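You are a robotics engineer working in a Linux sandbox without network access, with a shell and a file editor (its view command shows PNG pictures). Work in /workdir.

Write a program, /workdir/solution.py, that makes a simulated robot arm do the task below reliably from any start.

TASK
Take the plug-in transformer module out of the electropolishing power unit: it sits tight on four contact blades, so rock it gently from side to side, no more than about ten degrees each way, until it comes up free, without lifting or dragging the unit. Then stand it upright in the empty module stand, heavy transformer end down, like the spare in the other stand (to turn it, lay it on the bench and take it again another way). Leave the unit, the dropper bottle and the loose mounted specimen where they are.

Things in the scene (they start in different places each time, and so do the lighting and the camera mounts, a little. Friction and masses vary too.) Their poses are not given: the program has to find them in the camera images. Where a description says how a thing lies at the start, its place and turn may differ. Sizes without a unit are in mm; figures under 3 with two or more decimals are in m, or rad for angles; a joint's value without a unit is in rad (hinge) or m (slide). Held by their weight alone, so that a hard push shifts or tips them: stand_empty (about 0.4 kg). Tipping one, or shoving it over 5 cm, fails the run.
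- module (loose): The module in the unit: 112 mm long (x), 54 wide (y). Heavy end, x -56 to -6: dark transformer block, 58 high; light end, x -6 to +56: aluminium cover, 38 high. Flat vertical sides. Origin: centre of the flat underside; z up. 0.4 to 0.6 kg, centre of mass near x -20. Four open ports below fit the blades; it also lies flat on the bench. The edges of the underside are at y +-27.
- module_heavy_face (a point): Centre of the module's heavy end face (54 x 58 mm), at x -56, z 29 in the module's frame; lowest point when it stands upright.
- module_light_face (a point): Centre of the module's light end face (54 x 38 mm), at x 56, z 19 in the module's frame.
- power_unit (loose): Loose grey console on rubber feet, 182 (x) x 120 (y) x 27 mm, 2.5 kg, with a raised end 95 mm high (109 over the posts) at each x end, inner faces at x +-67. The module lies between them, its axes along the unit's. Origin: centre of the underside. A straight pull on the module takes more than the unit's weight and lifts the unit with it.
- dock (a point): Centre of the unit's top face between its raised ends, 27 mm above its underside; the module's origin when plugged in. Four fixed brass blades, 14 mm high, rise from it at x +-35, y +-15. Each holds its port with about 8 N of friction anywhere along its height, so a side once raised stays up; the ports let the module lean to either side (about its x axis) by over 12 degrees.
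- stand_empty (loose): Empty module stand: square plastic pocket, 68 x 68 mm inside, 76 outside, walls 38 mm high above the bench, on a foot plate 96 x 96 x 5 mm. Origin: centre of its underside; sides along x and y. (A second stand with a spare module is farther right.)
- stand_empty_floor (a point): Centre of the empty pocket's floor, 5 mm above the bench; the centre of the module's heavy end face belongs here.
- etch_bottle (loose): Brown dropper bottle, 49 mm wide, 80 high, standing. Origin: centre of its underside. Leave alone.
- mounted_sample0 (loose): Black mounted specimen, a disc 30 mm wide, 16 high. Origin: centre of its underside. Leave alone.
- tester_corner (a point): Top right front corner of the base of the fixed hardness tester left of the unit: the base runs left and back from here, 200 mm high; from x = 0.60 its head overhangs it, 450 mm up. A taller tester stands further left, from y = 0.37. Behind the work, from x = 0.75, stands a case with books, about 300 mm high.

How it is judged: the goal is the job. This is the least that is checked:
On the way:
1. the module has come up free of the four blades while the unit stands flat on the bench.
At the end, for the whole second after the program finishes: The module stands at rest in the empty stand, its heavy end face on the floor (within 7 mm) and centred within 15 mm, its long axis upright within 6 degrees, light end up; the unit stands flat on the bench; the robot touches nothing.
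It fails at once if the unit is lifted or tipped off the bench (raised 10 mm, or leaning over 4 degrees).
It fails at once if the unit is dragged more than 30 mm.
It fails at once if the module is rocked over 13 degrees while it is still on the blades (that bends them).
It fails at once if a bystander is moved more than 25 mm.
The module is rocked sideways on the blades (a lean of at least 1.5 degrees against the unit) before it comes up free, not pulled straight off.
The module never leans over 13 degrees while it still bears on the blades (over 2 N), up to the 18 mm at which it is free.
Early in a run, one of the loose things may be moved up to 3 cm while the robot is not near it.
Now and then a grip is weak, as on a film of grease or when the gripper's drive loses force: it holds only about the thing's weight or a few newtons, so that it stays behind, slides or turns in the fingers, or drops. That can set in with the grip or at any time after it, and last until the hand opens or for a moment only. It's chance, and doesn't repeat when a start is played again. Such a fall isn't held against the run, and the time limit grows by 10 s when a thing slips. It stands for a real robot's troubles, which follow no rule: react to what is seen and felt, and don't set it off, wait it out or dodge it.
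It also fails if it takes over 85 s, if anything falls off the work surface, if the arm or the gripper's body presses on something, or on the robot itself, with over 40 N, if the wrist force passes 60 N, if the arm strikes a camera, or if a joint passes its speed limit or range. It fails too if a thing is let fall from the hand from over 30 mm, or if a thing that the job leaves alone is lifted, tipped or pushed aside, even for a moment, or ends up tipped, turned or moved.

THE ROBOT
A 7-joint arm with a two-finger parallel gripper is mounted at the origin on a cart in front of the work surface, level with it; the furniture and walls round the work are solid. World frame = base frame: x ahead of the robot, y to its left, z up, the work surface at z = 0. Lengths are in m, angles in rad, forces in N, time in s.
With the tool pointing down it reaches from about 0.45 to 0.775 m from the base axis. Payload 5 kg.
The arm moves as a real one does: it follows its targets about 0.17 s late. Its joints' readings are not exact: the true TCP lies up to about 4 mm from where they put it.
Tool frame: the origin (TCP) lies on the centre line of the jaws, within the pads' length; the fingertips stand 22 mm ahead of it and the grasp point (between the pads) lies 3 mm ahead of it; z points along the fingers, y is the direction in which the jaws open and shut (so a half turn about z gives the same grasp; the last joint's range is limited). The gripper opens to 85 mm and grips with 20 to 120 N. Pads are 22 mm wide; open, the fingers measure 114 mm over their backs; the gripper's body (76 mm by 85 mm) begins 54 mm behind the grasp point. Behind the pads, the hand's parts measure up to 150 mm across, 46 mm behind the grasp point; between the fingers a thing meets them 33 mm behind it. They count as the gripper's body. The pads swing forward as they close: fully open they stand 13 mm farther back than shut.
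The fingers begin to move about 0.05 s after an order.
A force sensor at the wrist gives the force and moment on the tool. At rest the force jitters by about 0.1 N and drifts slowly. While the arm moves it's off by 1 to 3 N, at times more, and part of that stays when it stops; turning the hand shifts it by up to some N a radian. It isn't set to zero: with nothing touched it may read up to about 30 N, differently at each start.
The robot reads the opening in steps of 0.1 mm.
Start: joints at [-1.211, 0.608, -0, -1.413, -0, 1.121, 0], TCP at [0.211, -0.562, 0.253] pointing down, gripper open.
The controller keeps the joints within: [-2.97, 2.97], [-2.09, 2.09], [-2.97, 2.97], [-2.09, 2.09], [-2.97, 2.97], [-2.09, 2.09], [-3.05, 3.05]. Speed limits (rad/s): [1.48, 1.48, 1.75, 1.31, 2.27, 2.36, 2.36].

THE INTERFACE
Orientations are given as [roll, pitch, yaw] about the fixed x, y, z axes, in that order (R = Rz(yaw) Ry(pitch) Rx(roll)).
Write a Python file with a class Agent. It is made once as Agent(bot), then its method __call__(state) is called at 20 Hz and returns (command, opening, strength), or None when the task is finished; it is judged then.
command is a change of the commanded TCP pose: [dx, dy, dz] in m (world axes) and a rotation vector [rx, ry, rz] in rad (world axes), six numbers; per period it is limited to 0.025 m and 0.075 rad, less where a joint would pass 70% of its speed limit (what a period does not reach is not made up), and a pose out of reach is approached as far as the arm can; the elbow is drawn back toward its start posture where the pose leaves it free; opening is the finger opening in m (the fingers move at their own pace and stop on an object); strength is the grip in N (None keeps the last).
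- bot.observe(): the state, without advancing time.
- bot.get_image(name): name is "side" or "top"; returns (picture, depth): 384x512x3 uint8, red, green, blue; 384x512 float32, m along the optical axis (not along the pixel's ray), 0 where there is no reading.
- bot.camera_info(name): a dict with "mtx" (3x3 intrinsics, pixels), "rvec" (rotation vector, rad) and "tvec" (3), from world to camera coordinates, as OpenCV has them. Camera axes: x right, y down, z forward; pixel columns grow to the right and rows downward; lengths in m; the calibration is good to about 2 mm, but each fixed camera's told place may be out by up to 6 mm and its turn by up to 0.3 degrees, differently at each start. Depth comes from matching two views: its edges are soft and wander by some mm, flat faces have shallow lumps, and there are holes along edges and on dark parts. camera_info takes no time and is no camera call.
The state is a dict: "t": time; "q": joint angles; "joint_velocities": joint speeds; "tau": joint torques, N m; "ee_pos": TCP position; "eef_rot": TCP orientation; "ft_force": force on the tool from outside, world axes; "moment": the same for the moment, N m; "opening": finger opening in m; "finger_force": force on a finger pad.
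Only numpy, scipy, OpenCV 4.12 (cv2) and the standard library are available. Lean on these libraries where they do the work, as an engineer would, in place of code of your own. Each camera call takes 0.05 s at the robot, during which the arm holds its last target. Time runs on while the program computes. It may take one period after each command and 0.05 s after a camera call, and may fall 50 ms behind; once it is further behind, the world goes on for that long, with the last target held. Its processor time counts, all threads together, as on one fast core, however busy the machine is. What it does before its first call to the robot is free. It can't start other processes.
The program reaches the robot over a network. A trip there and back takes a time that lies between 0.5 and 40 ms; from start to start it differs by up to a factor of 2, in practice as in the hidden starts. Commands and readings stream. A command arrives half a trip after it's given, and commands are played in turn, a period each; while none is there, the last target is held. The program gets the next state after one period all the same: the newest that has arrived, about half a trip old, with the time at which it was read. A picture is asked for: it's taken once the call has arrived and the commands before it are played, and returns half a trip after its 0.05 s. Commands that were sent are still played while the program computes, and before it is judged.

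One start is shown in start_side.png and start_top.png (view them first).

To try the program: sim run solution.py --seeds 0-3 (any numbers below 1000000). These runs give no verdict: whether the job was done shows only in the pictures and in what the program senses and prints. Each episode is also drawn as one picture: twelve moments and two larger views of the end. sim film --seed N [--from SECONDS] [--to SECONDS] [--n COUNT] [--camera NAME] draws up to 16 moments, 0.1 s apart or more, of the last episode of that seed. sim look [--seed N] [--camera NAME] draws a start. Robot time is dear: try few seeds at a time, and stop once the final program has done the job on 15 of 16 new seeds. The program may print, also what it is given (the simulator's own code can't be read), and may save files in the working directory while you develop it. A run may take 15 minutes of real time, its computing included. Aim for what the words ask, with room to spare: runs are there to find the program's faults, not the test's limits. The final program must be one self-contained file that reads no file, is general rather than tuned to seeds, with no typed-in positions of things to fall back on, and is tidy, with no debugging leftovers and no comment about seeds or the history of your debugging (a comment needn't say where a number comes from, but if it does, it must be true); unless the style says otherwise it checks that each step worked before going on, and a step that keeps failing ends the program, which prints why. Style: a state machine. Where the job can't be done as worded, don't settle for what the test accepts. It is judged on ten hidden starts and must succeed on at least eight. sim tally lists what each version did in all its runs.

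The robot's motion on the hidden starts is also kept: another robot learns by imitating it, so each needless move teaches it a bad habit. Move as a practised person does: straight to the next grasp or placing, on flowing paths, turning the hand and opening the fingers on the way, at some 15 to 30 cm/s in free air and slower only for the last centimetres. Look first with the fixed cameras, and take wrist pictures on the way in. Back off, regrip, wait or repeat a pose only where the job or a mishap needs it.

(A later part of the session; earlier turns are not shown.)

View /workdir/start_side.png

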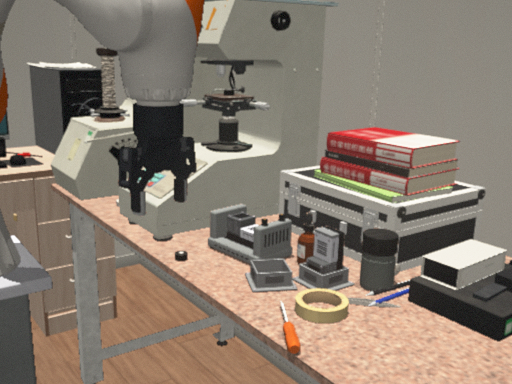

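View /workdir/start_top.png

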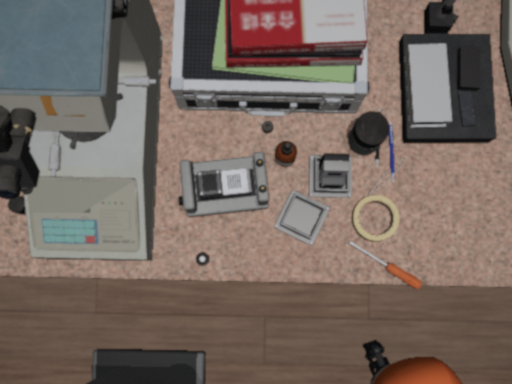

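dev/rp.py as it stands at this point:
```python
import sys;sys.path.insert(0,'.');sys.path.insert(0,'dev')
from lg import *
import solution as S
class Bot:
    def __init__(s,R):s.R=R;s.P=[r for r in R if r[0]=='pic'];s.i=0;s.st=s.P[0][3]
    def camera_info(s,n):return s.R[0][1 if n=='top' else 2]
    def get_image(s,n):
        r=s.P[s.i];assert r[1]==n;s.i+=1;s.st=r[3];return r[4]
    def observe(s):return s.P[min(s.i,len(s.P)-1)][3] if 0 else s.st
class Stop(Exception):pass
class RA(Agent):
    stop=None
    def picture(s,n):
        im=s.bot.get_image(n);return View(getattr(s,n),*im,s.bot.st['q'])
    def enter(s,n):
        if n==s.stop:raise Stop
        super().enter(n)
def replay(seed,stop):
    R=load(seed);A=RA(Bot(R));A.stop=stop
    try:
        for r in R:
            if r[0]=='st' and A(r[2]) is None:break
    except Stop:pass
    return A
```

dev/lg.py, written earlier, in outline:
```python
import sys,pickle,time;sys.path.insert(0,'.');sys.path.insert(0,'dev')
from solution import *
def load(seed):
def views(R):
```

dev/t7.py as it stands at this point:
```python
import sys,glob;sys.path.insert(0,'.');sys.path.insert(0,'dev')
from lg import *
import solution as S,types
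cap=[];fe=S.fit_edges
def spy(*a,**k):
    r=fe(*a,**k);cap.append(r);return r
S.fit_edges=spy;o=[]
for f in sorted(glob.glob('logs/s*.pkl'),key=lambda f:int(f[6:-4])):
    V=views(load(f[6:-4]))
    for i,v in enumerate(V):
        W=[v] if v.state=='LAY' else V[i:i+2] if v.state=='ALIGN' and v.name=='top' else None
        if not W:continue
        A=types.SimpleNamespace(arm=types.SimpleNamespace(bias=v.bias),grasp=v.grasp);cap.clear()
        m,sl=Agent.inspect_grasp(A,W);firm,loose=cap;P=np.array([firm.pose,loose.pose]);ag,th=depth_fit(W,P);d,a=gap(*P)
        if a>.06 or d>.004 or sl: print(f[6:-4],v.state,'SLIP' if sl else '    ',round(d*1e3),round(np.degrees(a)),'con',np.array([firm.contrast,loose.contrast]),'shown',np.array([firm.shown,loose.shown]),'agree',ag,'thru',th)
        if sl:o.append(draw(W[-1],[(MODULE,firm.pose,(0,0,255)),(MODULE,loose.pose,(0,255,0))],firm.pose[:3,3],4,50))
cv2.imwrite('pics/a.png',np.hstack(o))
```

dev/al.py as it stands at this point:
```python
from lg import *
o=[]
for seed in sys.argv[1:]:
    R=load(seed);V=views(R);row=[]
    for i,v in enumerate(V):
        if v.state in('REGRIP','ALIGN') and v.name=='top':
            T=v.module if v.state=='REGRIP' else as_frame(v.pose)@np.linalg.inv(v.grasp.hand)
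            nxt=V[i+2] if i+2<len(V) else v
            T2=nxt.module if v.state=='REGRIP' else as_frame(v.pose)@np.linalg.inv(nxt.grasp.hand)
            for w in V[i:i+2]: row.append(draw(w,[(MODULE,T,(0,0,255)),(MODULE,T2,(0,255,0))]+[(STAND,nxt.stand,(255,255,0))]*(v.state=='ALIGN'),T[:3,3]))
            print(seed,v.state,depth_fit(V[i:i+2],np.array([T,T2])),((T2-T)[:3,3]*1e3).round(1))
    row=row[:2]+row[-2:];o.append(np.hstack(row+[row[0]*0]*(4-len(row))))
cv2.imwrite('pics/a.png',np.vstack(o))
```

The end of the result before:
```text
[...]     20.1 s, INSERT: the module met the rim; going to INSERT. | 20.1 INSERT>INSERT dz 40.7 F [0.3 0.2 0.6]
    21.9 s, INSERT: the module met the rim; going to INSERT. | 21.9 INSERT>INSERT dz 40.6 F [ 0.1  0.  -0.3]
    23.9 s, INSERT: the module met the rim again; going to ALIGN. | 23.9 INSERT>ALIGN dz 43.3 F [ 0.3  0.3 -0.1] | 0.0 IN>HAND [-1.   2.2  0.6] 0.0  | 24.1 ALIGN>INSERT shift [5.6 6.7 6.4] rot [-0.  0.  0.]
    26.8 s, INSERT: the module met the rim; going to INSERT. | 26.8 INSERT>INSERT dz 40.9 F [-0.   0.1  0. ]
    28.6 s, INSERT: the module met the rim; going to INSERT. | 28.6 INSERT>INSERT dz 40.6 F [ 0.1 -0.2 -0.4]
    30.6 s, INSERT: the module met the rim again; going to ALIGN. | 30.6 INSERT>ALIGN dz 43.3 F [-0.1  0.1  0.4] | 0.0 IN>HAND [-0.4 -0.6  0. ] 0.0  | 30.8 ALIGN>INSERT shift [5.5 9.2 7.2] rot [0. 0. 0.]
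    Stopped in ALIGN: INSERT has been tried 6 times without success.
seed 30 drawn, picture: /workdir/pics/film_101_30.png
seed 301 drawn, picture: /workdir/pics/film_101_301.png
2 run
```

```bash
cd /workdir; python3 dev/al.py 30; cp pics/a.png pics/b.png; cat > dev/t13.py <<'X'
from rp import *
o=[]
for s in (304,301,13,5,20):
    A=replay(s,'REACH');r=A.bot.P;top=View(A.top,*r[0][4],r[0][3]['q']);side=View(A.side,*r[1][4],r[1][3]['q']);top.picture=r[0][4][0];side.picture=r[1][4][0]
    o.append(np.vstack([draw(top,[(STAND,A.stand,(0,255,0))],A.stand[:3,3],6,33),draw(side,[(STAND,A.stand,(0,255,0))],A.stand[:3,3]+UP*.02,6,33),draw(side,[(LOADED_UNIT,shifted(A.unit,A.unit_side_offset),(0,255,0))],A.unit[:3,3]+UP*.05,3,66)]))
cv2.imwrite('pics/a.png',np.hstack(o))
X
OMP_NUM_THREADS=1 python3 dev/t13.py; python3 dev/lg.py 30 18.8 22.2 1 | cut -c1-170
```

View /workdir/pics/a.png

View /workdir/pics/b.png

View /workdir/pics/film_101_30.png

```text
30 REGRIP (array([0.2, 0.2]), array([0., 0.])) [0. 0. 0.]
30 ALIGN (array([0.14, 0.11]), array([0.06, 0.1 ])) [ 1.4 -4.1 -0.1]
30 ALIGN (array([0.16, 0.18]), array([0.07, 0.05])) [-1.   2.2  0.6]
30 ALIGN (array([0.15, 0.15]), array([0.05, 0.05])) [0. 0. 0.]
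18.84 INSERT [ 479.5 -415.6  121.6] [ -0. -74.  57.] [-0.1 -0.   3.3] F [ 0.  -0.5 -6. ] [-1.84  1.67  0.42] 0 52.4 102/90 cpu0
18.89 INSERT [ 479.5 -415.6  120.9] [ -0. -74.  57.] [-0.  -0.   3.3] F [ 0.  -0.6 -5.9] [-1.84  1.68  0.43] 0 52.4 102/90 cpu0
18.94 INSERT [ 479.5 -415.6  120.1] [ -0. -74.  57.] [-0.1 -0.   3.3] F [ 0.4 -0.7 -5.8] [-1.83  1.68  0.43] 0 52.4 102/90 cpu0
18.99 INSERT [ 479.5 -415.6  119.2] [ -0. -74.  57.] [-0.1 -0.   3.4] F [ 0.5 -0.7 -5.9] [-1.84  1.67  0.44] 0 52.4 102/90 cpu0
19.04 INSERT [ 479.5 -415.6  118.2] [ -0. -74.  57.] [-0.1 -0.   3.7] F [ 0.1 -0.6 -5.9] [-1.85  1.68  0.42] 0 52.4 102/90 cpu1
19.09 INSERT [ 479.5 -415.6  116.7] [ -0. -74.  57.] [-0.1 -0.   4.4] F [-0.  -0.6 -5.8] [-1.83  1.69  0.43] 0 52.4 102/90 cpu0
19.14 INSERT [ 479.5 -415.6  114.7] [ -0. -74.  57.] [-0.1 -0.   5.6] F [ 0.  -0.4 -5.9] [-1.83  1.68  0.43] 0 52.4 102/90 cpu0
19.19 INSERT [ 479.5 -415.6  112.2] [ -0. -74.  57.] [-0.1 -0.   7.2] F [ 0.3 -0.7 -5.5] [-1.82  1.66  0.43] 0 52.4 102/90 cpu0
19.24 INSERT [ 479.5 -415.6  118.4] [ -0. -74.  57.] [-0.1 -0.   0. ] F [-2.7 -3.6  8.1] [0.31 0.31 0.52] 0 52.4 103/90 cpu0
19.29 INSERT [ 479.5 -415.6  118.4] [ -0. -74.  57.] [-0.1 -0.1 -0.5] F [-5.3 -5.5 25.4] [ 3.17 -1.35  0.75] 0 52.4 104/90 cpu0
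19.34 INSERT [ 479.5 -415.6  118.4] [ -0. -74.  57.] [-0.  -0.1 -0.8] F [-7.5 -8.2 39.1] [ 5.54 -2.74  0.86] 0 52.5 105/90 cpu0
19.39 INSERT [ 479.5 -415.6  118.6] [ -0. -74.  57.] [ 0.  -0.1 -0.7] F [-4.7 -4.4 24.6] [ 3.26 -1.29  0.87] 0 52.4 105/90 cpu0
19.44 INSERT [ 479.5 -415.6  118.7] [ -0. -74.  57.] [ 0.  -0.1 -0.6] F [-2.1 -1.7 13.2] [ 1.51 -0.32  0.65] 0 52.4 104/90 cpu0
19.49 INSERT [ 479.5 -415.6  119.1] [ -0. -74.  57.] [ 0.1 -0.  -0.8] F [-0.1 -1.2  7.2] [0.45 0.21 0.46] 0 52.4 103/90 cpu2
19.54 INSERT [ 479.5 -415.6  120.1] [ -0. -74.  57.] [ 0.1 -0.  -1.7] F [ 0.2 -0.8  3.3] [-0.29  0.61  0.38] 0 52.4 103/90 cpu2
19.59 INSERT [ 479.5 -415.6  122. ] [ -0. -74.  57.] [ 0.  -0.  -3.5] F [ 0.3 -1.1  0.2] [-0.82  0.95  0.35] 0 52.4 103/90 cpu0
19.64 INSERT [ 479.5 -415.6  124.1] [ -0. -74.  57.] [ 0.  -0.  -5.5] F [ 0.4 -0.9 -3.3] [-1.38  1.33  0.37] 0 52.4 103/90 cpu0
19.69 INSERT [ 479.5 -415.6  125.7] [ -0. -74.  57.] [-0.  -0.  -6.9] F [ 0.3 -0.4 -6.5] [-1.88  1.71  0.43] 0 52.4 103/90 cpu0
19.74 INSERT [ 479.5 -415.6  126.5] [ -0. -74.  57.] [-0.1 -0.  -6.8] F [ 0.3 -0.5 -6.5] [-1.87  1.71  0.43] 0 52.4 103/90 cpu0
19.79 INSERT [ 479.5 -415.6  126.7] [ -0. -74.  57.] [-0.1  0.  -5.7] F [ 0.5 -0.4 -6.1] [-1.85  1.69  0.43] 0 52.4 103/90 cpu0
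19.84 INSERT [ 479.5 -415.6  126.7] [ -0. -74.  57.] [-0.  -0.  -4.1] F [ 0.3 -0.5 -5.6] [-1.83  1.67  0.43] 0 52.4 103/90 cpu0
19.89 INSERT [ 479.5 -415.6  126.7] [ -0. -74.  57.] [-0.  -0.  -2.8] F [ 0.2 -0.4 -5.2] [-1.81  1.65  0.42] 0 52.4 103/90 cpu0
19.94 INSERT [ 479.5 -415.6  126.7] [ -0. -74.  57.] [-0.  -0.  -1.8] F [ 0.  -0.6 -5.3] [-1.8   1.64  0.41] 0 52.4 103/90 cpu0
19.99 INSERT [ 479.5 -415.6  126.7] [ -0. -74.  57.] [-0.1 -0.1 -1.1] F [-0.2 -0.6 -5.5] [-1.81  1.66  0.43] 0 52.4 103/90 cpu1
20.04 INSERT [ 479.5 -415.6  126.7] [ -0. -74.  57.] [-0.1 -0.1 -0.8] F [-0.  -0.6 -5.4] [-1.84  1.67  0.42] 0 52.4 103/90 cpu0
20.09 INSERT [ 479.5 -415.7  126.7] [ -0. -74.  57.] [-0.   0.  -0.5] F [ 0.2 -0.4 -5.5] [-1.84  1.67  0.43] 0 52.4 103/90 cpu8
20.14 INSERT [ 479.4 -415.8  126.5] [ -0. -74.  57.] [ 0.1  0.2 -0.2] F [ 0.2 -0.5 -5.7] [-1.83  1.67  0.43] 0 52.4 103/90 cpu0
20.19 INSERT [ 479.2 -416.2  126.1] [ -0. -74.  57.] [0.2 0.5 0.2] F [-0.1 -0.5 -5.7] [-1.84  1.67  0.41] 0 52.4 103/90 cpu0
20.24 INSERT [ 479.  -416.6  125.7] [ -0. -74.  57.] [0.4 0.9 0.7] F [ 0.2 -0.4 -5.8] [-1.83  1.67  0.43] 0 52.4 103/90 cpu0
20.29 INSERT [ 478.7 -417.1  125.1] [ -0. -74.  57.] [0.7 1.4 1.1] F [ 0.1 -0.4 -5.8] [-1.83  1.67  0.43] 0 52.4 103/90 cpu0
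20.34 INSERT [ 478.5 -417.6  124.6] [ -0. -74.  57.] [0.8 1.7 1.5] F [ 0.2 -0.2 -5.7] [-1.83  1.67  0.42] 0 52.4 103/90 cpu0
20.39 INSERT [ 478.2 -418.1  124.1] [ -0. -74.  57.] [1.  1.9 1.8] F [ 0.4 -0.1 -5.6] [-1.83  1.66  0.42] 0 52.4 103/90 cpu1
20.44 INSERT [ 478.  -418.6  123.6] [ -0. -74.  57.] [1.  2.1 2. ] F [ 0.3 -0.4 -5.6] [-1.82  1.68  0.42] 0 52.4 103/90 cpu0
20.49 INSERT [ 477.7 -419.   123. ] [ -0. -74.  57.] [1.1 2.2 2. ] F [ 0.2 -0.5 -5.7] [-1.85  1.67  0.43] 0 52.4 103/90 cpu0
20.54 INSERT [ 477.5 -419.5  122.5] [ -0. -74.  57.] [1.1 2.2 2.1] F [ 0.  -0.5 -5.4] [-1.84  1.67  0.41] 0 52.4 103/90 cpu0
20.59 INSERT [ 477.3 -419.8  121.9] [ -0. -74.  57.] [1.  2.  2.2] F [ 0.1 -0.5 -5.7] [-1.83  1.67  0.43] 0 52.4 103/90 cpu0
20.64 INSERT [ 477.2 -420.   121.2] [ -0. -74.  57.] [0.9 1.7 2.4] F [ 0.1 -0.2 -5.6] [-1.84  1.67  0.43] 0 52.4 103/90 cpu0
20.69 INSERT [ 477.2 -420.1  120.5] [ -0. -74.  57.] [0.7 1.3 2.6] F [ 0.2 -0.6 -5.8] [-1.84  1.67  0.41] 0 52.4 103/90 cpu0
20.74 INSERT [ 477.2 -420.1  119.7] [ -0. -74.  57.] [0.4 0.9 2.8] F [ 0.4 -0.9 -5.9] [-1.83  1.68  0.42] 0 52.4 103/90 cpu0
20.79 INSERT [ 477.2 -420.1  119. ] [ -0. -74.  57.] [0.3 0.6 3. ] F [ 0.5 -0.5 -5.6] [-1.84  1.66  0.42] 0 52.4 103/90 cpu1
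20.84 INSERT [ 477.2 -420.1  118.2] [ -0. -74.  57.] [0.1 0.3 3.1] F [ 0.2 -0.7 -5.7] [-1.83  1.67  0.41] 0 52.4 103/90 cpu0
20.89 INSERT [ 477.2 -420.1  117.4] [ -0. -74.  57.] [0.1 0.2 3.2] F [ 0.4 -0.6 -5.6] [-1.84  1.67  0.41] 0 52.4 103/90 cpu0
20.94 INSERT [ 477.2 -420.1  116.7] [ -0. -74.  57.] [0.  0.1 3.2] F [ 0.7 -0.7 -5.7] [-1.84  1.68  0.43] 0 52.4 103/90 cpu0
20.99 INSERT [ 477.2 -420.1  115.9] [ -0. -74.  57.] [-0.   0.   3.2] F [ 0.4 -0.8 -5.7] [-1.85  1.68  0.42] 0 52.4 103/90 cpu0
21.04 INSERT [ 477.2 -420.1  115.1] [ -0. -74.  57.] [-0.   0.   3.2] F [ 0.3 -0.2 -5.6] [-1.84  1.67  0.42] 0 52.4 103/90 cpu0
21.09 INSERT [ 477.2 -420.1  114.4] [ -0. -74.  57.] [-0.  -0.   3.3] F [ 0.3 -0.6 -5.5] [-1.83  1.66  0.43] 0 52.4 103/90 cpu0
21.14 INSERT [ 477.2 -420.1  117.1] [ -0. -74.  57.] [-0.1 -0.   0. ] F [-2.3 -3.2  5. ] [-0.21  0.66  0.53] 0 52.4 103/90 cpu0
21.19 INSERT [ 477.2 -420.1  117.1] [ -0. -74.  57.] [-0.1 -0.1 -0.3] F [-3.4 -4.2 12.1] [ 1.06 -0.09  0.63] 0 52.4 103/90 cpu0
21.24 INSERT [ 477.2 -420.1  117.1] [ -0. -74.  57.] [-0.  -0.1 -0.4] F [-3.9 -4.8 17.6] [ 1.98 -0.64  0.67] 0 52.4 103/90 cpu0
21.29 INSERT [ 477.2 -420.1  117.2] [ -0. -74.  57.] [-0.  -0.1 -0.5] F [-2.8 -3.  11.1] [0.99 0.01 0.69] 0 52.4 104/90 cpu0
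21.34 INSERT [ 477.2 -420.1  117.6] [ -0. -74.  57.] [-0.  -0.1 -0.6] F [-1.6 -1.7  6. ] [0.21 0.44 0.59] 0 52.4 103/90 cpu4
21.39 INSERT [ 477.2 -420.1  118.6] [ -0. -74.  57.] [-0.  -0.  -1.5] F [-0.8 -1.2  3.2] [-0.26  0.69  0.51] 0 52.4 103/90 cpu0
21.44 INSERT [ 477.2 -420.1  120.4] [ -0. -74.  57.] [ 0.  -0.  -3.4] F [ 0.1 -0.9  0.9] [-0.65  0.89  0.43] 0 52.4 103/90 cpu0
21.49 INSERT [ 477.2 -420.1  122.6] [ -0. -74.  57.] [ 0.  -0.  -5.4] F [ 0.2 -0.9 -2.3] [-1.2   1.21  0.4 ] 0 52.4 103/90 cpu0
21.54 INSERT [ 477.2 -420.1  124.2] [ -0. -74.  57.] [-0.  -0.  -6.8] F [ 0.  -0.6 -6.4] [-1.88  1.7   0.43] 0 52.4 103/90 cpu0
21.59 INSERT [ 477.2 -420.1  125. ] [ -0. -74.  57.] [-0.1 -0.  -6.8] F [ 0.4 -0.2 -6.6] [-1.89  1.7   0.44] 0 52.4 103/90 cpu0
21.64 INSERT [ 477.2 -420.1  125.2] [ -0. -74.  57.] [-0.1 -0.  -5.7] F [ 0.1 -0.4 -6.3] [-1.85  1.67  0.43] 0 52.4 103/90 cpu0
21.69 INSERT [ 477.2 -420.1  125.2] [ -0. -74.  57.] [-0.1 -0.  -4.2] F [ 0.3 -0.5 -5.4] [-1.82  1.66  0.43] 0 52.4 103/90 cpu0
21.74 INSERT [ 477.2 -420.1  125.2] [ -0. -74.  57.] [-0.1 -0.  -2.8] F [ 0.2 -0.6 -5.6] [-1.79  1.65  0.44] 0 52.4 103/90 cpu0
21.79 INSERT [ 477.2 -420.1  125.2] [ -0. -74.  57.] [-0.  -0.  -1.8] F [ 0.4 -0.5 -5.5] [-1.8   1.64  0.43] 0 52.4 103/90 cpu0
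21.84 INSERT [ 477.2 -420.1  125.2] [ -0. -74.  57.] [ 0.  -0.  -1.1] F [ 0.4 -0.1 -5.3] [-1.82  1.65  0.42] 0 52.4 103/90 cpu1
21.89 INSERT [ 477.2 -420.1  125.2] [ -0. -74.  57.] [-0.  -0.  -0.8] F [-0.  -0.5 -5.8] [-1.83  1.66  0.42] 0 52.4 103/90 cpu0
21.94 INSERT [ 477.2 -420.1  125.2] [ -0. -74.  57.] [-0.   0.  -0.5] F [ 0.2 -0.5 -5.8] [-1.84  1.68  0.42] 0 52.4 103/90 cpu7
21.99 INSERT [ 477.1 -420.3  125. ] [ -0. -74.  57.] [ 0.1  0.2 -0.2] F [ 0.3 -0.5 -5.8] [-1.83  1.67  0.42] 0 52.4 103/90 cpu0
22.04 INSERT [ 476.9 -420.6  124.6] [ -0. -74.  57.] [0.2 0.5 0.2] F [ 0.4 -0.5 -5.9] [-1.83  1.67  0.42] 0 52.4 103/90 cpu0
22.09 INSERT [ 476.7 -421.   124.2] [ -0. -74.  57.] [0.5 0.9 0.6] F [ 0.3 -0.6 -5.6] [-1.83  1.66  0.42] 0 52.4 103/90 cpu0
22.14 INSERT [ 476.4 -421.5  123.7] [ -0. -74.  57.] [0.7 1.4 1.1] F [ 0.4 -0.3 -5.6] [-1.82  1.67  0.43] 0 52.4 103/90 cpu0
22.19 INSERT [ 476.1 -422.   123.1] [ -0. -74.  57.] [0.9 1.7 1.5] F [ 0.5 -0.2 -5.7] [-1.83  1.67  0.42] 0 52.4 103/90 cpu1
```

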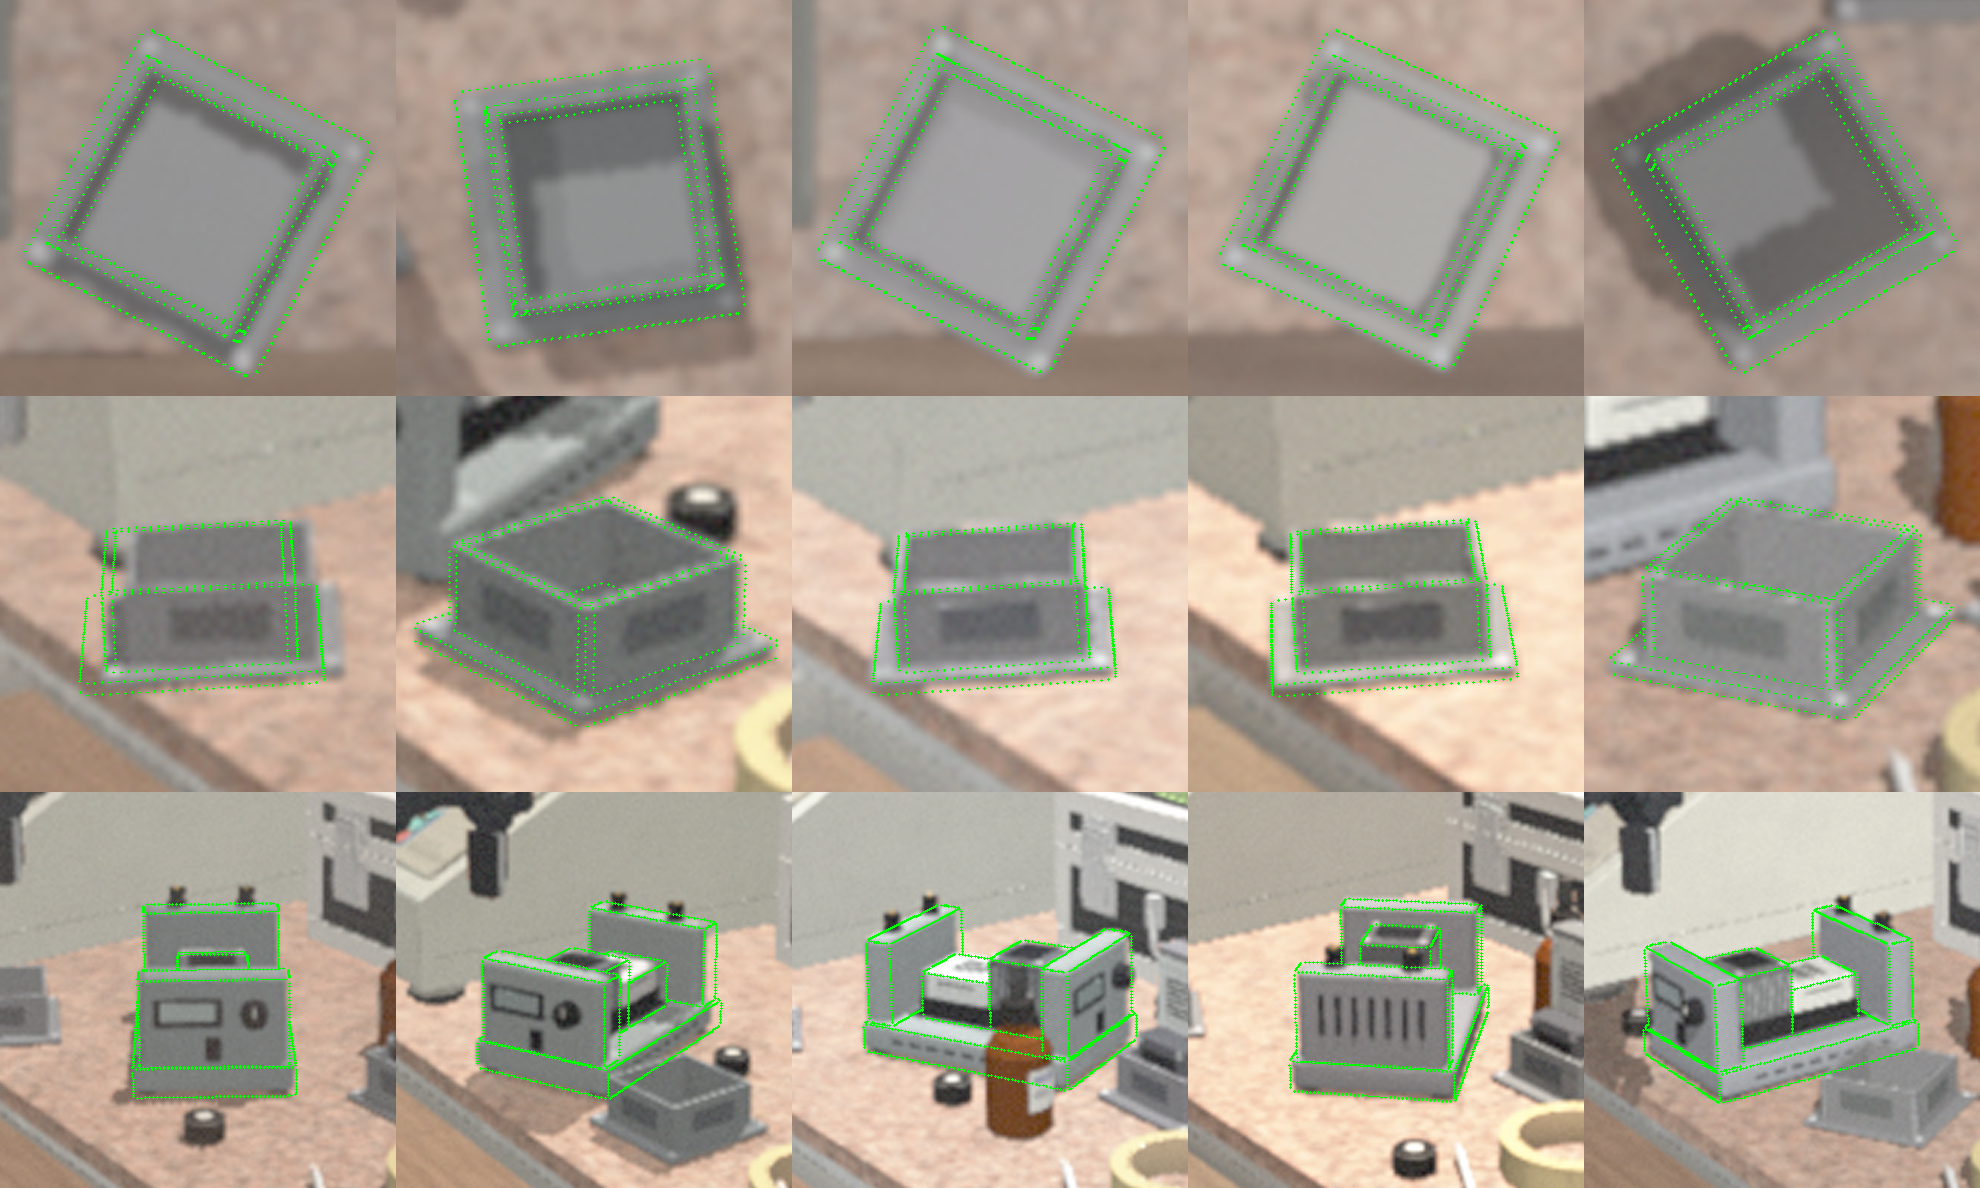

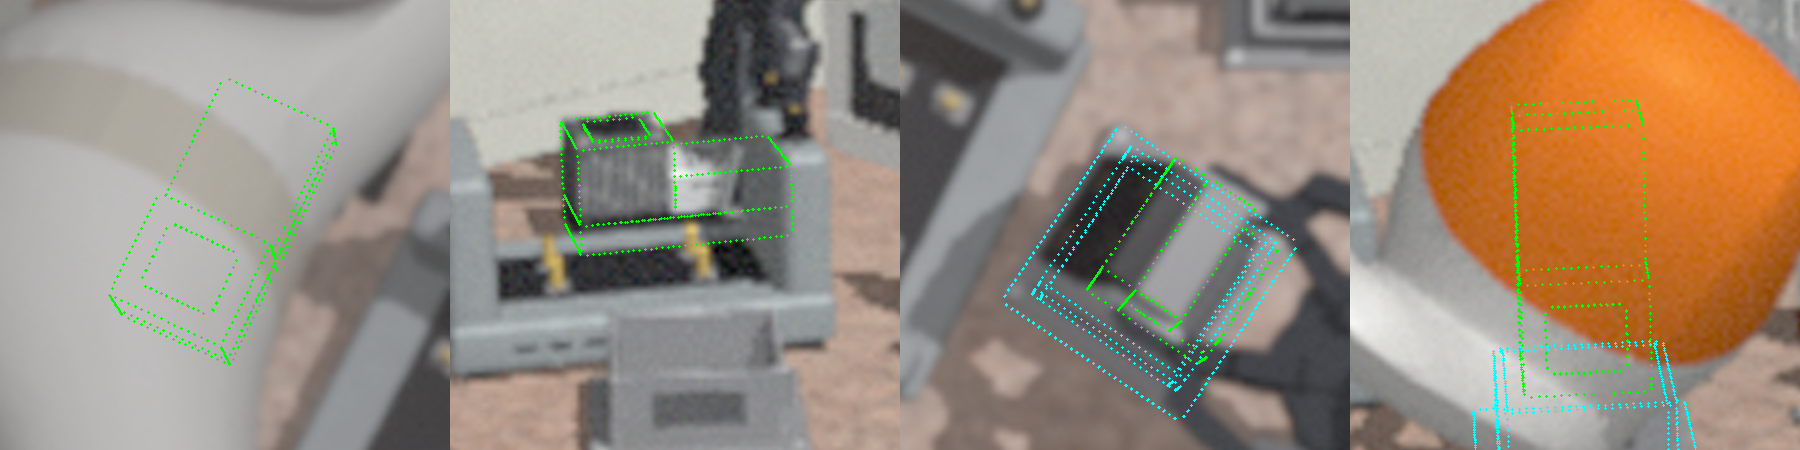

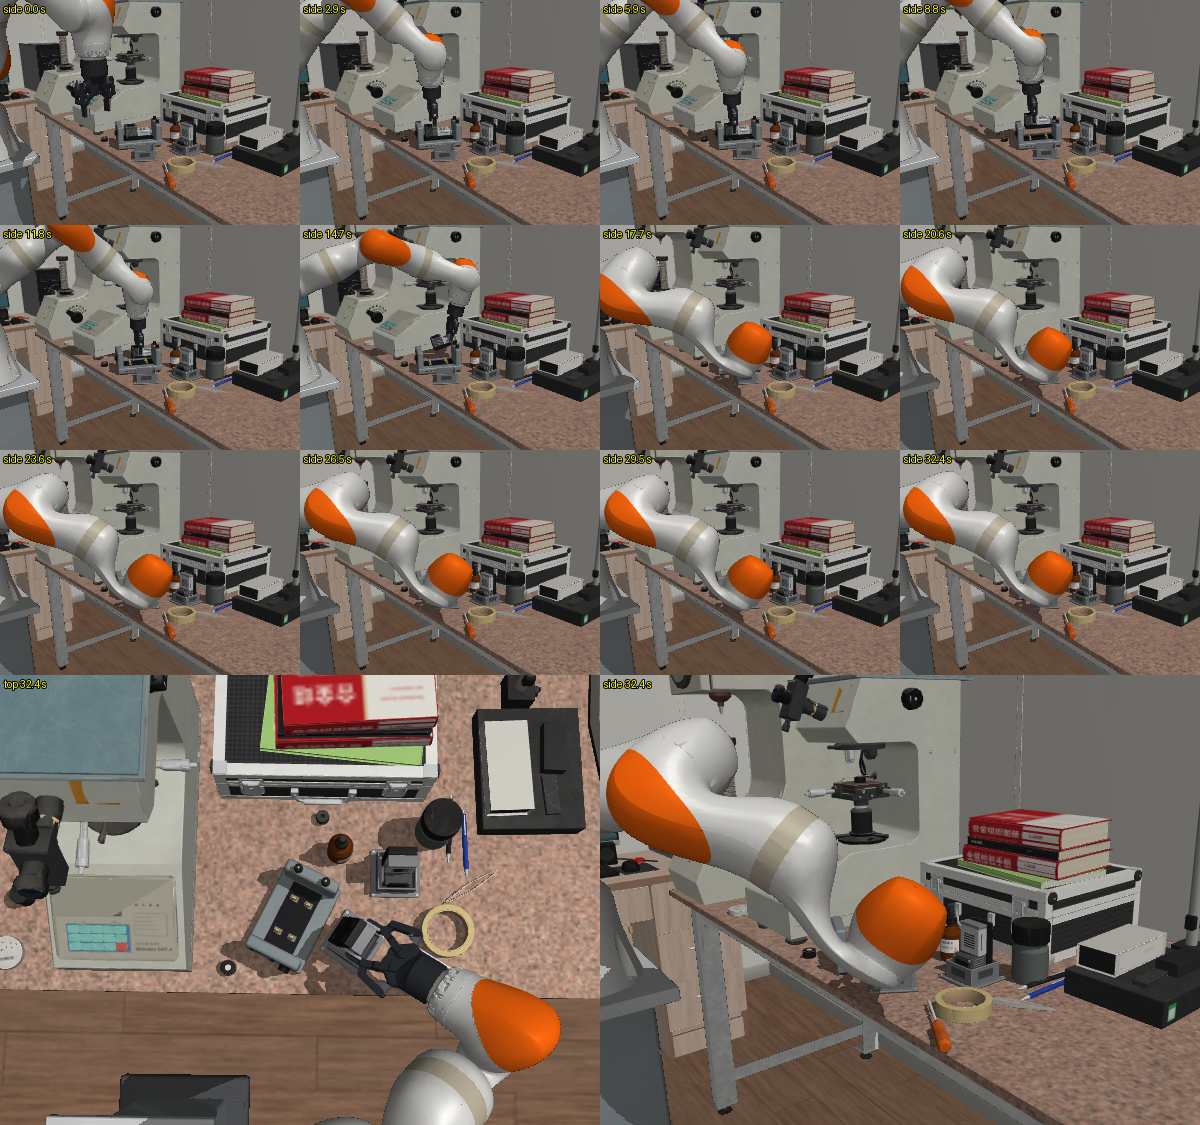

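```bash
cd /workdir; python3 - <<'X'
import sys;sys.path.insert(0,'dev')
from lg import *
for s in (30,301,207):
    R=load(s);S=[r for r in R if r[0]=='st'];i=[k for k,r in enumerate(S) if r[1]=='TURN'];i0=i[0]
    print(s,[v.grasp.hand[:3,3]*1e3 for v in views(R) if v.state=='ALIGN'][0]);F0=S[i0-8][2]['ft_force'];M0=S[i0-8][2]['moment']
    for k in i[:44:2]:
        st=S[k][2];h=frame(st['ee_pos'],st['eef_rot'])@frame((0,0,TCP_BACK),(np.pi,0,0));F=st['ft_force']-F0;M=st['moment']-M0+np.cross(SENSOR_BACK*h[:3,2],F)
        print('  %.2f z %.0f pitch %.0f Fz %.1f Mjaw %.2f ff %.0f op %.1f'%(st['t'],h[2,3]*1e3,np.degrees(as_pose(h)[4]),F[2],M@h[:3,1],st['finger_force'],st['opening']*1e3))
X
OMP_NUM_THREADS=1 python3 dev/t7.py | grep -E '^30'; sim film --seed 30 --from 13.9 --to 16.5 --n 12
```

```text
30 [30.  0. 25.]
  13.86 z 25 pitch 16 Fz 8.6 Mjaw -0.06 ff 97 op 52.7
  13.96 z 25 pitch 16 Fz 8.3 Mjaw -0.11 ff 97 op 52.7
  14.06 z 26 pitch 16 Fz -2.0 Mjaw -0.08 ff 95 op 52.7
  14.16 z 27 pitch 16 Fz -5.6 Mjaw -0.27 ff 95 op 52.7
  14.26 z 32 pitch 16 Fz -5.8 Mjaw -0.27 ff 95 op 52.7
  14.36 z 39 pitch 16 Fz -6.4 Mjaw -0.24 ff 95 op 52.7
  14.46 z 49 pitch 16 Fz -5.7 Mjaw -0.20 ff 95 op 52.7
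  14.56 z 64 pitch 16 Fz -6.0 Mjaw -0.17 ff 95 op 52.7
  14.66 z 84 pitch 16 Fz -22.5 Mjaw -0.54 ff 101 op 52.4
  14.76 z 108 pitch 15 Fz -6.1 Mjaw -0.09 ff 102 op 52.4
  14.86 z 134 pitch 14 Fz -4.0 Mjaw -0.22 ff 102 op 52.4
  14.96 z 157 pitch 12 Fz -3.0 Mjaw -0.07 ff 102 op 52.4
  15.06 z 173 pitch 9 Fz -2.3 Mjaw -0.10 ff 102 op 52.4
  15.16 z 183 pitch 6 Fz -3.5 Mjaw 0.06 ff 102 op 52.4
  15.26 z 187 pitch 3 Fz -3.9 Mjaw 0.06 ff 102 op 52.4
  15.36 z 189 pitch 0 Fz -4.1 Mjaw 0.13 ff 102 op 52.4
  15.46 z 189 pitch -3 Fz -5.7 Mjaw 0.12 ff 102 op 52.4
  15.56 z 189 pitch -6 Fz -4.7 Mjaw 0.29 ff 102 op 52.4
  15.66 z 189 pitch -10 Fz -5.0 Mjaw 0.46 ff 102 op 52.4
  15.76 z 189 pitch -14 Fz -5.3 Mjaw 0.41 ff 102 op 52.4
  15.86 z 189 pitch -18 Fz -4.9 Mjaw 0.56 ff 102 op 52.4
  15.96 z 189 pitch -21 Fz -5.4 Mjaw 0.58 ff 102 op 52.4
301 [30.  0. 25.]
  18.45 z 25 pitch 28 Fz 5.6 Mjaw -0.10 ff 95 op 52.7
  18.55 z 25 pitch 28 Fz 4.8 Mjaw -0.12 ff 95 op 52.7
  18.65 z 26 pitch 28 Fz -3.5 Mjaw -0.11 ff 94 op 52.7
  18.75 z 27 pitch 28 Fz -6.4 Mjaw -0.23 ff 95 op 52.7
  18.85 z 32 pitch 28 Fz -3.8 Mjaw -0.04 ff 93 op 52.7
  18.95 z 39 pitch 28 Fz -6.8 Mjaw -0.02 ff 101 op 52.5
  20.33 z 25 pitch 28 Fz 5.5 Mjaw 0.05 ff 93 op 52.9
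  20.43 z 25 pitch 28 Fz 3.3 Mjaw 0.01 ff 94 op 52.9
  20.53 z 25 pitch 28 Fz -3.8 Mjaw 0.01 ff 94 op 52.9
  20.63 z 28 pitch 28 Fz -3.7 Mjaw -0.05 ff 94 op 52.9
  20.73 z 32 pitch 28 Fz -7.8 Mjaw -0.26 ff 95 op 52.9
  20.83 z 39 pitch 28 Fz -7.1 Mjaw -0.26 ff 95 op 52.9
  20.93 z 50 pitch 28 Fz -7.6 Mjaw -0.10 ff 95 op 52.9
  21.03 z 66 pitch 28 Fz -7.7 Mjaw -0.06 ff 95 op 52.9
  21.13 z 86 pitch 28 Fz -7.8 Mjaw 0.20 ff 95 op 52.9
  21.23 z 111 pitch 27 Fz -5.7 Mjaw -0.10 ff 95 op 52.9
  21.33 z 136 pitch 25 Fz -4.6 Mjaw -0.34 ff 95 op 52.9
  21.43 z 159 pitch 23 Fz -3.9 Mjaw -0.08 ff 95 op 52.9
  21.53 z 176 pitch 20 Fz -3.9 Mjaw -0.06 ff 95 op 52.9
  21.63 z 184 pitch 17 Fz -4.9 Mjaw 0.05 ff 95 op 52.9
  21.73 z 188 pitch 14 Fz -4.7 Mjaw 0.12 ff 95 op 52.9
  21.83 z 189 pitch 11 Fz -5.1 Mjaw 0.19 ff 95 op 52.9
207 [38.67 -0.   25.  ]
  14.45 z 25 pitch -45 Fz 5.0 Mjaw 0.04 ff 95 op 52.8
  14.55 z 25 pitch -45 Fz 4.6 Mjaw 0.08 ff 96 op 52.8
  14.65 z 25 pitch -45 Fz -1.8 Mjaw 0.04 ff 95 op 52.8
  14.75 z 27 pitch -45 Fz -5.5 Mjaw 0.30 ff 95 op 52.8
  14.85 z 31 pitch -45 Fz -5.1 Mjaw 0.27 ff 95 op 52.8
  14.95 z 38 pitch -45 Fz -5.6 Mjaw 0.19 ff 95 op 52.8
  15.05 z 48 pitch -45 Fz -6.5 Mjaw 0.16 ff 95 op 52.8
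  15.15 z 63 pitch -45 Fz -6.5 Mjaw 0.12 ff 95 op 52.8
  15.25 z 82 pitch -45 Fz -6.4 Mjaw 0.07 ff 95 op 52.8
  15.35 z 106 pitch -44 Fz -5.5 Mjaw 0.23 ff 95 op 52.8
  15.45 z 131 pitch -43 Fz -4.4 Mjaw 0.30 ff 95 op 52.8
  15.55 z 154 pitch -41 Fz -2.9 Mjaw 0.29 ff 95 op 52.8
  15.65 z 170 pitch -38 Fz -2.4 Mjaw 0.34 ff 95 op 52.8
  15.75 z 180 pitch -36 Fz -3.0 Mjaw 0.27 ff 95 op 52.8
  15.85 z 185 pitch -32 Fz -4.2 Mjaw 0.02 ff 95 op 52.8
  15.95 z 187 pitch -28 Fz -3.6 Mjaw 0.21 ff 95 op 52.8
  16.05 z 188 pitch -24 Fz -3.9 Mjaw -0.10 ff 95 op 52.8
  16.15 z 188 pitch -19 Fz -5.5 Mjaw -0.14 ff 95 op 52.8
  16.25 z 189 pitch -13 Fz -4.6 Mjaw -0.11 ff 95 op 52.8
  16.35 z 189 pitch -8 Fz -4.8 Mjaw -0.24 ff 95 op 52.8
  16.45 z 189 pitch -2 Fz -4.1 Mjaw -0.20 ff 95 op 52.8
  16.55 z 189 pitch 3 Fz -4.9 Mjaw -0.21 ff 95 op 52.8
30 LAY      4 3 con [1.81 1.7 ] shown [0.77 0.79] agree [0.63 0.51] thru [0.01 0.02]
30 ALIGN      48 79 con [1.97 1.28] shown [0.74 0.97] agree [0.12 0.38] thru [0.09 0.14]
30 ALIGN      56 87 con [1.87 1.38] shown [0.67 0.89] agree [0.18 0.33] thru [0.05 0.12]
30 ALIGN      46 79 con [1.95 1.27] shown [0.67 1.  ] agree [0.14 0.33] thru [0.05 0.16]
301 ALIGN SLIP 7 5 con [1.72 2.01] shown [0.94 0.9 ] agree [0.47 0.6 ] thru [0.11 0.03]
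304 LAY      12 0 con [1.53 1.99] shown [0.92 0.91] agree [0.47 0.55] thru [0.15 0.03]
304 ALIGN      5 4 con [1.8 1.8] shown [0.72 0.74] agree [0.62 0.77] thru [0.06 0.01]
picture: /workdir/pics/part_3_30.png
```

View /workdir/pics/part_3_30.png

```bash
cd /workdir; python3 dev/lg.py 30 14.4 15 | cut -c1-170;  python3 dev/lg.py 301 18.6 19.3 | cut -c1-170; python3 - <<'X'
import sys,glob;sys.path.insert(0,'dev')
from lg import *
for f in sorted(glob.glob('logs/s*.pkl'),key=lambda f:int(f[6:-4])):
    S=[r[2] for r in load(f[6:-4]) if r[0]=='st' and r[1]=='TURN']
    if S:print(f[6:-4],'%.0f>%.0f %.1f>%.1f Fz %.0f'%(S[0]['finger_force'],S[-1]['finger_force'],S[0]['opening']*1e3,S[-1]['opening']*1e3,min(s['ft_force'][2] for s in S)-S[-1]['ft_force'][2]),end=' | ')
X
```

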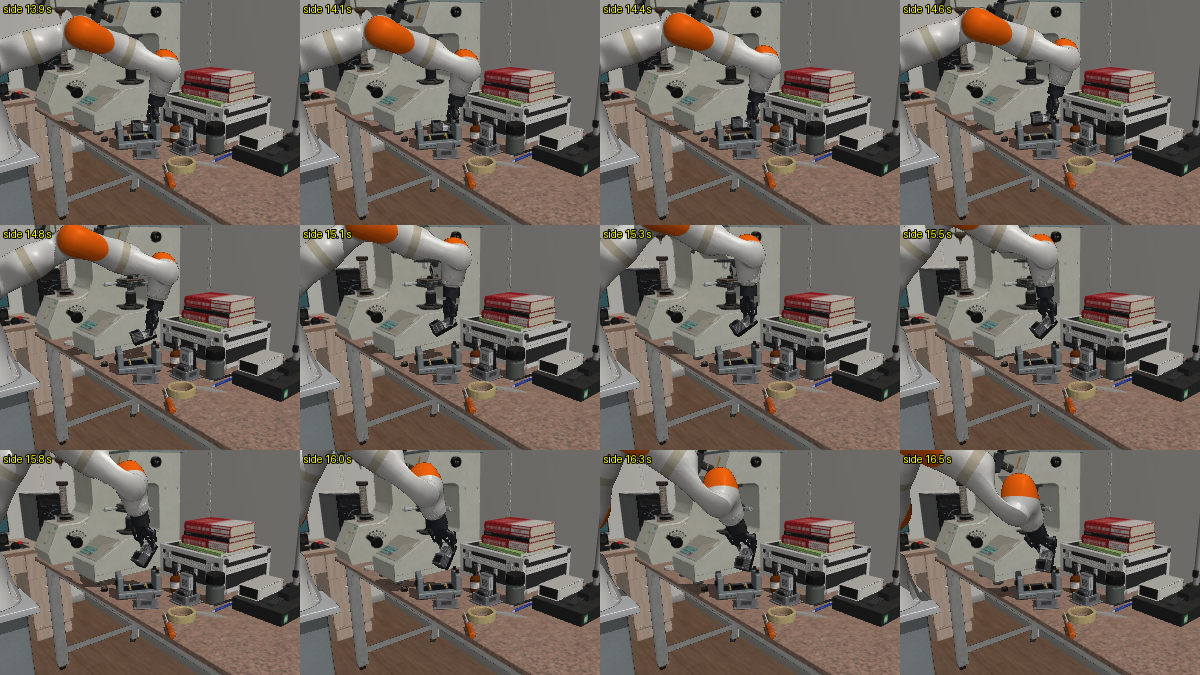

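```text
14.41 TURN   [ 651.  -216.7   79.3] [ -0.   15.8 -23.8] [  0.3   0.5 -35.9] F [ 0.2  0.2 -6.5] [-0.2  -0.69  0.05] 0 52.7 95/90 cpu0
14.46 TURN   [ 650.6 -217.2   90.9] [ -0.   15.6 -23.6] [  0.6   0.9 -41.7] F [ 0.3 -0.3 -6. ] [-0.19 -0.71  0.05] 0 52.7 95/90 cpu0
14.51 TURN   [ 650.  -217.9  103.6] [ -0.   15.3 -23.3] [  1.2   1.5 -47.5] F [ 0.1 -0.3 -6.3] [-0.2  -0.7   0.06] 0 52.7 95/90 cpu0
14.56 TURN   [ 649.1 -218.9  117.2] [ -0.   14.8 -22.9] [  2.    2.4 -53. ] F [ 0.4 -0.3 -6.4] [-0.2  -0.71  0.05] 0 52.7 95/90 cpu0
14.61 TURN   [ 647.9 -220.4  130.8] [ -0.   14.1 -22.3] [  3.1   3.7 -57.2] F [ 0.1  0.  -2.9] [ 0.07 -0.33 -0.03] 0 52.7 94/90 cpu0
14.66 TURN   [ 646.2 -222.4  144.2] [ -0.   13.3 -21.5] [  4.6   5.3 -60. ] F [ 10.6  -3.9 -22.8] [-1.43 -3.77  0.03] 0 52.4 101/90 cpu1
14.71 TURN   [ 644.1 -224.9  156.4] [ -0.   12.2 -20.5] [  6.2   7.1 -60.6] F [-0.7  0.4 -5.3] [-0.01 -0.32  0.06] 0 52.4 102/90 cpu1
14.76 TURN   [ 641.7 -227.7  166.8] [ -0.   10.9 -19.4] [  7.9   9.  -58.4] F [ 0.9  0.  -6.4] [-0.15 -0.7   0.04] 0 52.4 102/90 cpu0
14.81 TURN   [ 639.2 -230.8  174.8] [ -0.    9.5 -18.2] [  9.5  10.8 -53.5] F [ 0.6  0.2 -5.4] [-0.08 -0.62  0.04] 0 52.4 102/90 cpu0
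14.86 TURN   [ 636.6 -233.9  180.6] [ -0.    8.2 -17. ] [ 10.8  12.2 -46.4] F [ 0.4  1.  -4.4] [-0.06 -0.58  0.03] 0 52.4 102/90 cpu0
14.91 TURN   [ 633.9 -237.1  184.6] [ -0.    6.8 -15.7] [ 11.7  13.1 -38.2] F [ 0.3  0.5 -3.5] [-0.04 -0.53  0.05] 0 52.4 102/90 cpu0
14.96 TURN   [ 631.3 -240.2  187.2] [ -0.    5.4 -14.4] [ 12.4  13.7 -30. ] F [ 0.9  0.5 -3.3] [-0.02 -0.47  0.07] 0 52.4 102/90 cpu0
18.60 TURN   [ 535.6 -416.6   30. ] [   0.    28.  -178.1] [ 0.2 -0.2 -4.6] F [ 2.5 -0.5  1.5] [-0.25  0.46  0.16] 0 52.7 95/90 cpu1
18.65 TURN   [ 535.6 -416.6   33.1] [   0.    28.  -178.1] [ 0.  -0.  -7.6] F [ 1.4  0.4 -3. ] [-0.25  1.1   0.25] 0 52.7 94/90 cpu0
18.70 TURN   [ 535.6 -416.6   36.7] [   0.    28.  -178.1] [ -0.2   0.1 -10.5] F [ 0.6  0.5 -5.7] [-0.24  1.6   0.29] 0 52.7 95/90 cpu0
18.75 TURN   [ 535.6 -416.6   40.9] [   0.    28.  -178.1] [ -0.2   0.3 -13.5] F [ 0.8  0.2 -5.9] [-0.26  1.59  0.29] 0 52.7 95/90 cpu0
18.80 TURN   [ 535.6 -416.6   46.1] [   0.    28.  -178.1] [ -0.3   0.2 -16.7] F [ 0.4  0.7 -5.6] [-0.26  1.56  0.27] 0 52.7 95/90 cpu0
18.85 TURN   [ 535.6 -416.6   52.5] [   0.    28.  -178.1] [ -0.2   0.2 -20.4] F [ 1.2  0.7 -3.3] [-0.22  1.08  0.29] 0 52.7 93/90 cpu1
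18.90 TURN   [ 535.5 -416.4   35.5] [  -0.    28.  -178.2] [0. 0. 0.] F [ 0.9  0.9 -3. ] [-0.19  1.01  0.3 ] 70 53.2 58/90 cpu0
18.95 TURN   [ 535.5 -416.4   35.5] [  -0.    28.  -178.2] [-0.  0.  4.] F [-0.3  1.8 -6.3] [-0.17  1.59  0.35] 70 52.5 101/90 cpu0
19.00 TURN   [ 535.5 -416.4   35.5] [  -0.    28.  -178.2] [ 0.  -0.1  7.7] F [1.  0.3 5.5] [-0.25  0.64  0.28] 70 56.1 0/90 cpu1
19.05 REGRIP [ 535.5 -416.4   35.5] [  -0.    28.  -178.2] [ 0.3 -0.5  7.3] F [1.1 0.  1.9] [-0.24  0.71  0.27] 70 63.1 0/90 cpu0
19.10 REGRIP [ 535.5 -416.4   35.5] [  -0.    28.  -178.2] [ 0.2 -0.2  4.8] F [ 0.7  0.5 -0.7] [-0.23  0.8   0.29] 70 69.3 0/90 cpu0
19.15 REGRIP [ 535.5 -416.4   35.5] [  -0.    28.  -178.2] [ 0.  -0.1  2.7] F [ 1.1  1.  -0.2] [-0.24  0.8   0.3 ] 70 69.9 0/90 cpu0
19.20 REGRIP [ 535.5 -416.4   35.5] [  -0.    28.  -178.2] [-0.  -0.   1.5] F [1.2 0.9 0.1] [-0.24  0.79  0.3 ] 70 70.1 0/90 cpu0
19.25 REGRIP [ 535.5 -416.4   35.5] [  -0.    28.  -178.2] [-0.   0.   0.8] F [0.7 0.8 0.3] [-0.24  0.78  0.28] 70 70.1 0/90 cpu0
19.30 REGRIP [ 535.4 -416.5   35. ] [  -0.    28.  -178.1] [0.  0.1 0.8] F [0.9 0.4 0.1] [-0.24  0.78  0.28] 70 70.1 0/90 cpu32
1 104>105 52.7>52.5 Fz -3 | 2 95>95 52.8>52.8 Fz -0 | 3 96>95 53.0>53.0 Fz 0 | 4 93>25 52.9>34.6 Fz -53 | 5 93>95 52.8>52.8 Fz -1 | 6 93>95 52.9>52.8 Fz -0 | 7 94>95 52.9>52.9 Fz -1 | 8 93>94 53.0>53.0 Fz -1 | 9 96>95 52.7>52.7 Fz 0 | 10 92>94 52.9>52.9 Fz -0 | 11 96>95 52.7>52.7 Fz -1 | 12 92>95 52.8>52.8 Fz -0 | 13 92>95 52.8>52.8 Fz -1 | 14 94>95 52.9>52.8 Fz -0 | 15 95>100 52.8>52.8 Fz -2 | 17 95>95 52.9>52.9 Fz -0 | 18 96>95 52.8>52.8 Fz -1 | 19 97>0 52.7>50.5 Fz -8 | 20 97>99 52.7>52.3 Fz 0 | 21 93>95 52.9>52.9 Fz -1 | 22 94>97 52.9>52.7 Fz -10 | 24 95>100 52.8>52.7 Fz -9 | 25 96>101 52.7>52.3 Fz 0 | 26 93>0 52.8>51.8 Fz -8 | 27 94>95 52.9>52.8 Fz -1 | 29 94>95 52.7>52.7 Fz -2 | 30 97>102 52.7>52.4 Fz -15 | 104 96>95 52.9>52.9 Fz -1 | 105 93>95 52.8>52.7 Fz -2 | 107 94>95 52.9>52.9 Fz -2 | 200 96>95 53.0>53.0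 Fz -2 | 204 94>95 52.7>52.7 Fz -1 | 207 95>95 52.8>52.8 Fz 0 | 301 95>95 52.7>52.9 Fz -1 | 304 96>95 52.5>52.5 Fz 0 |
```

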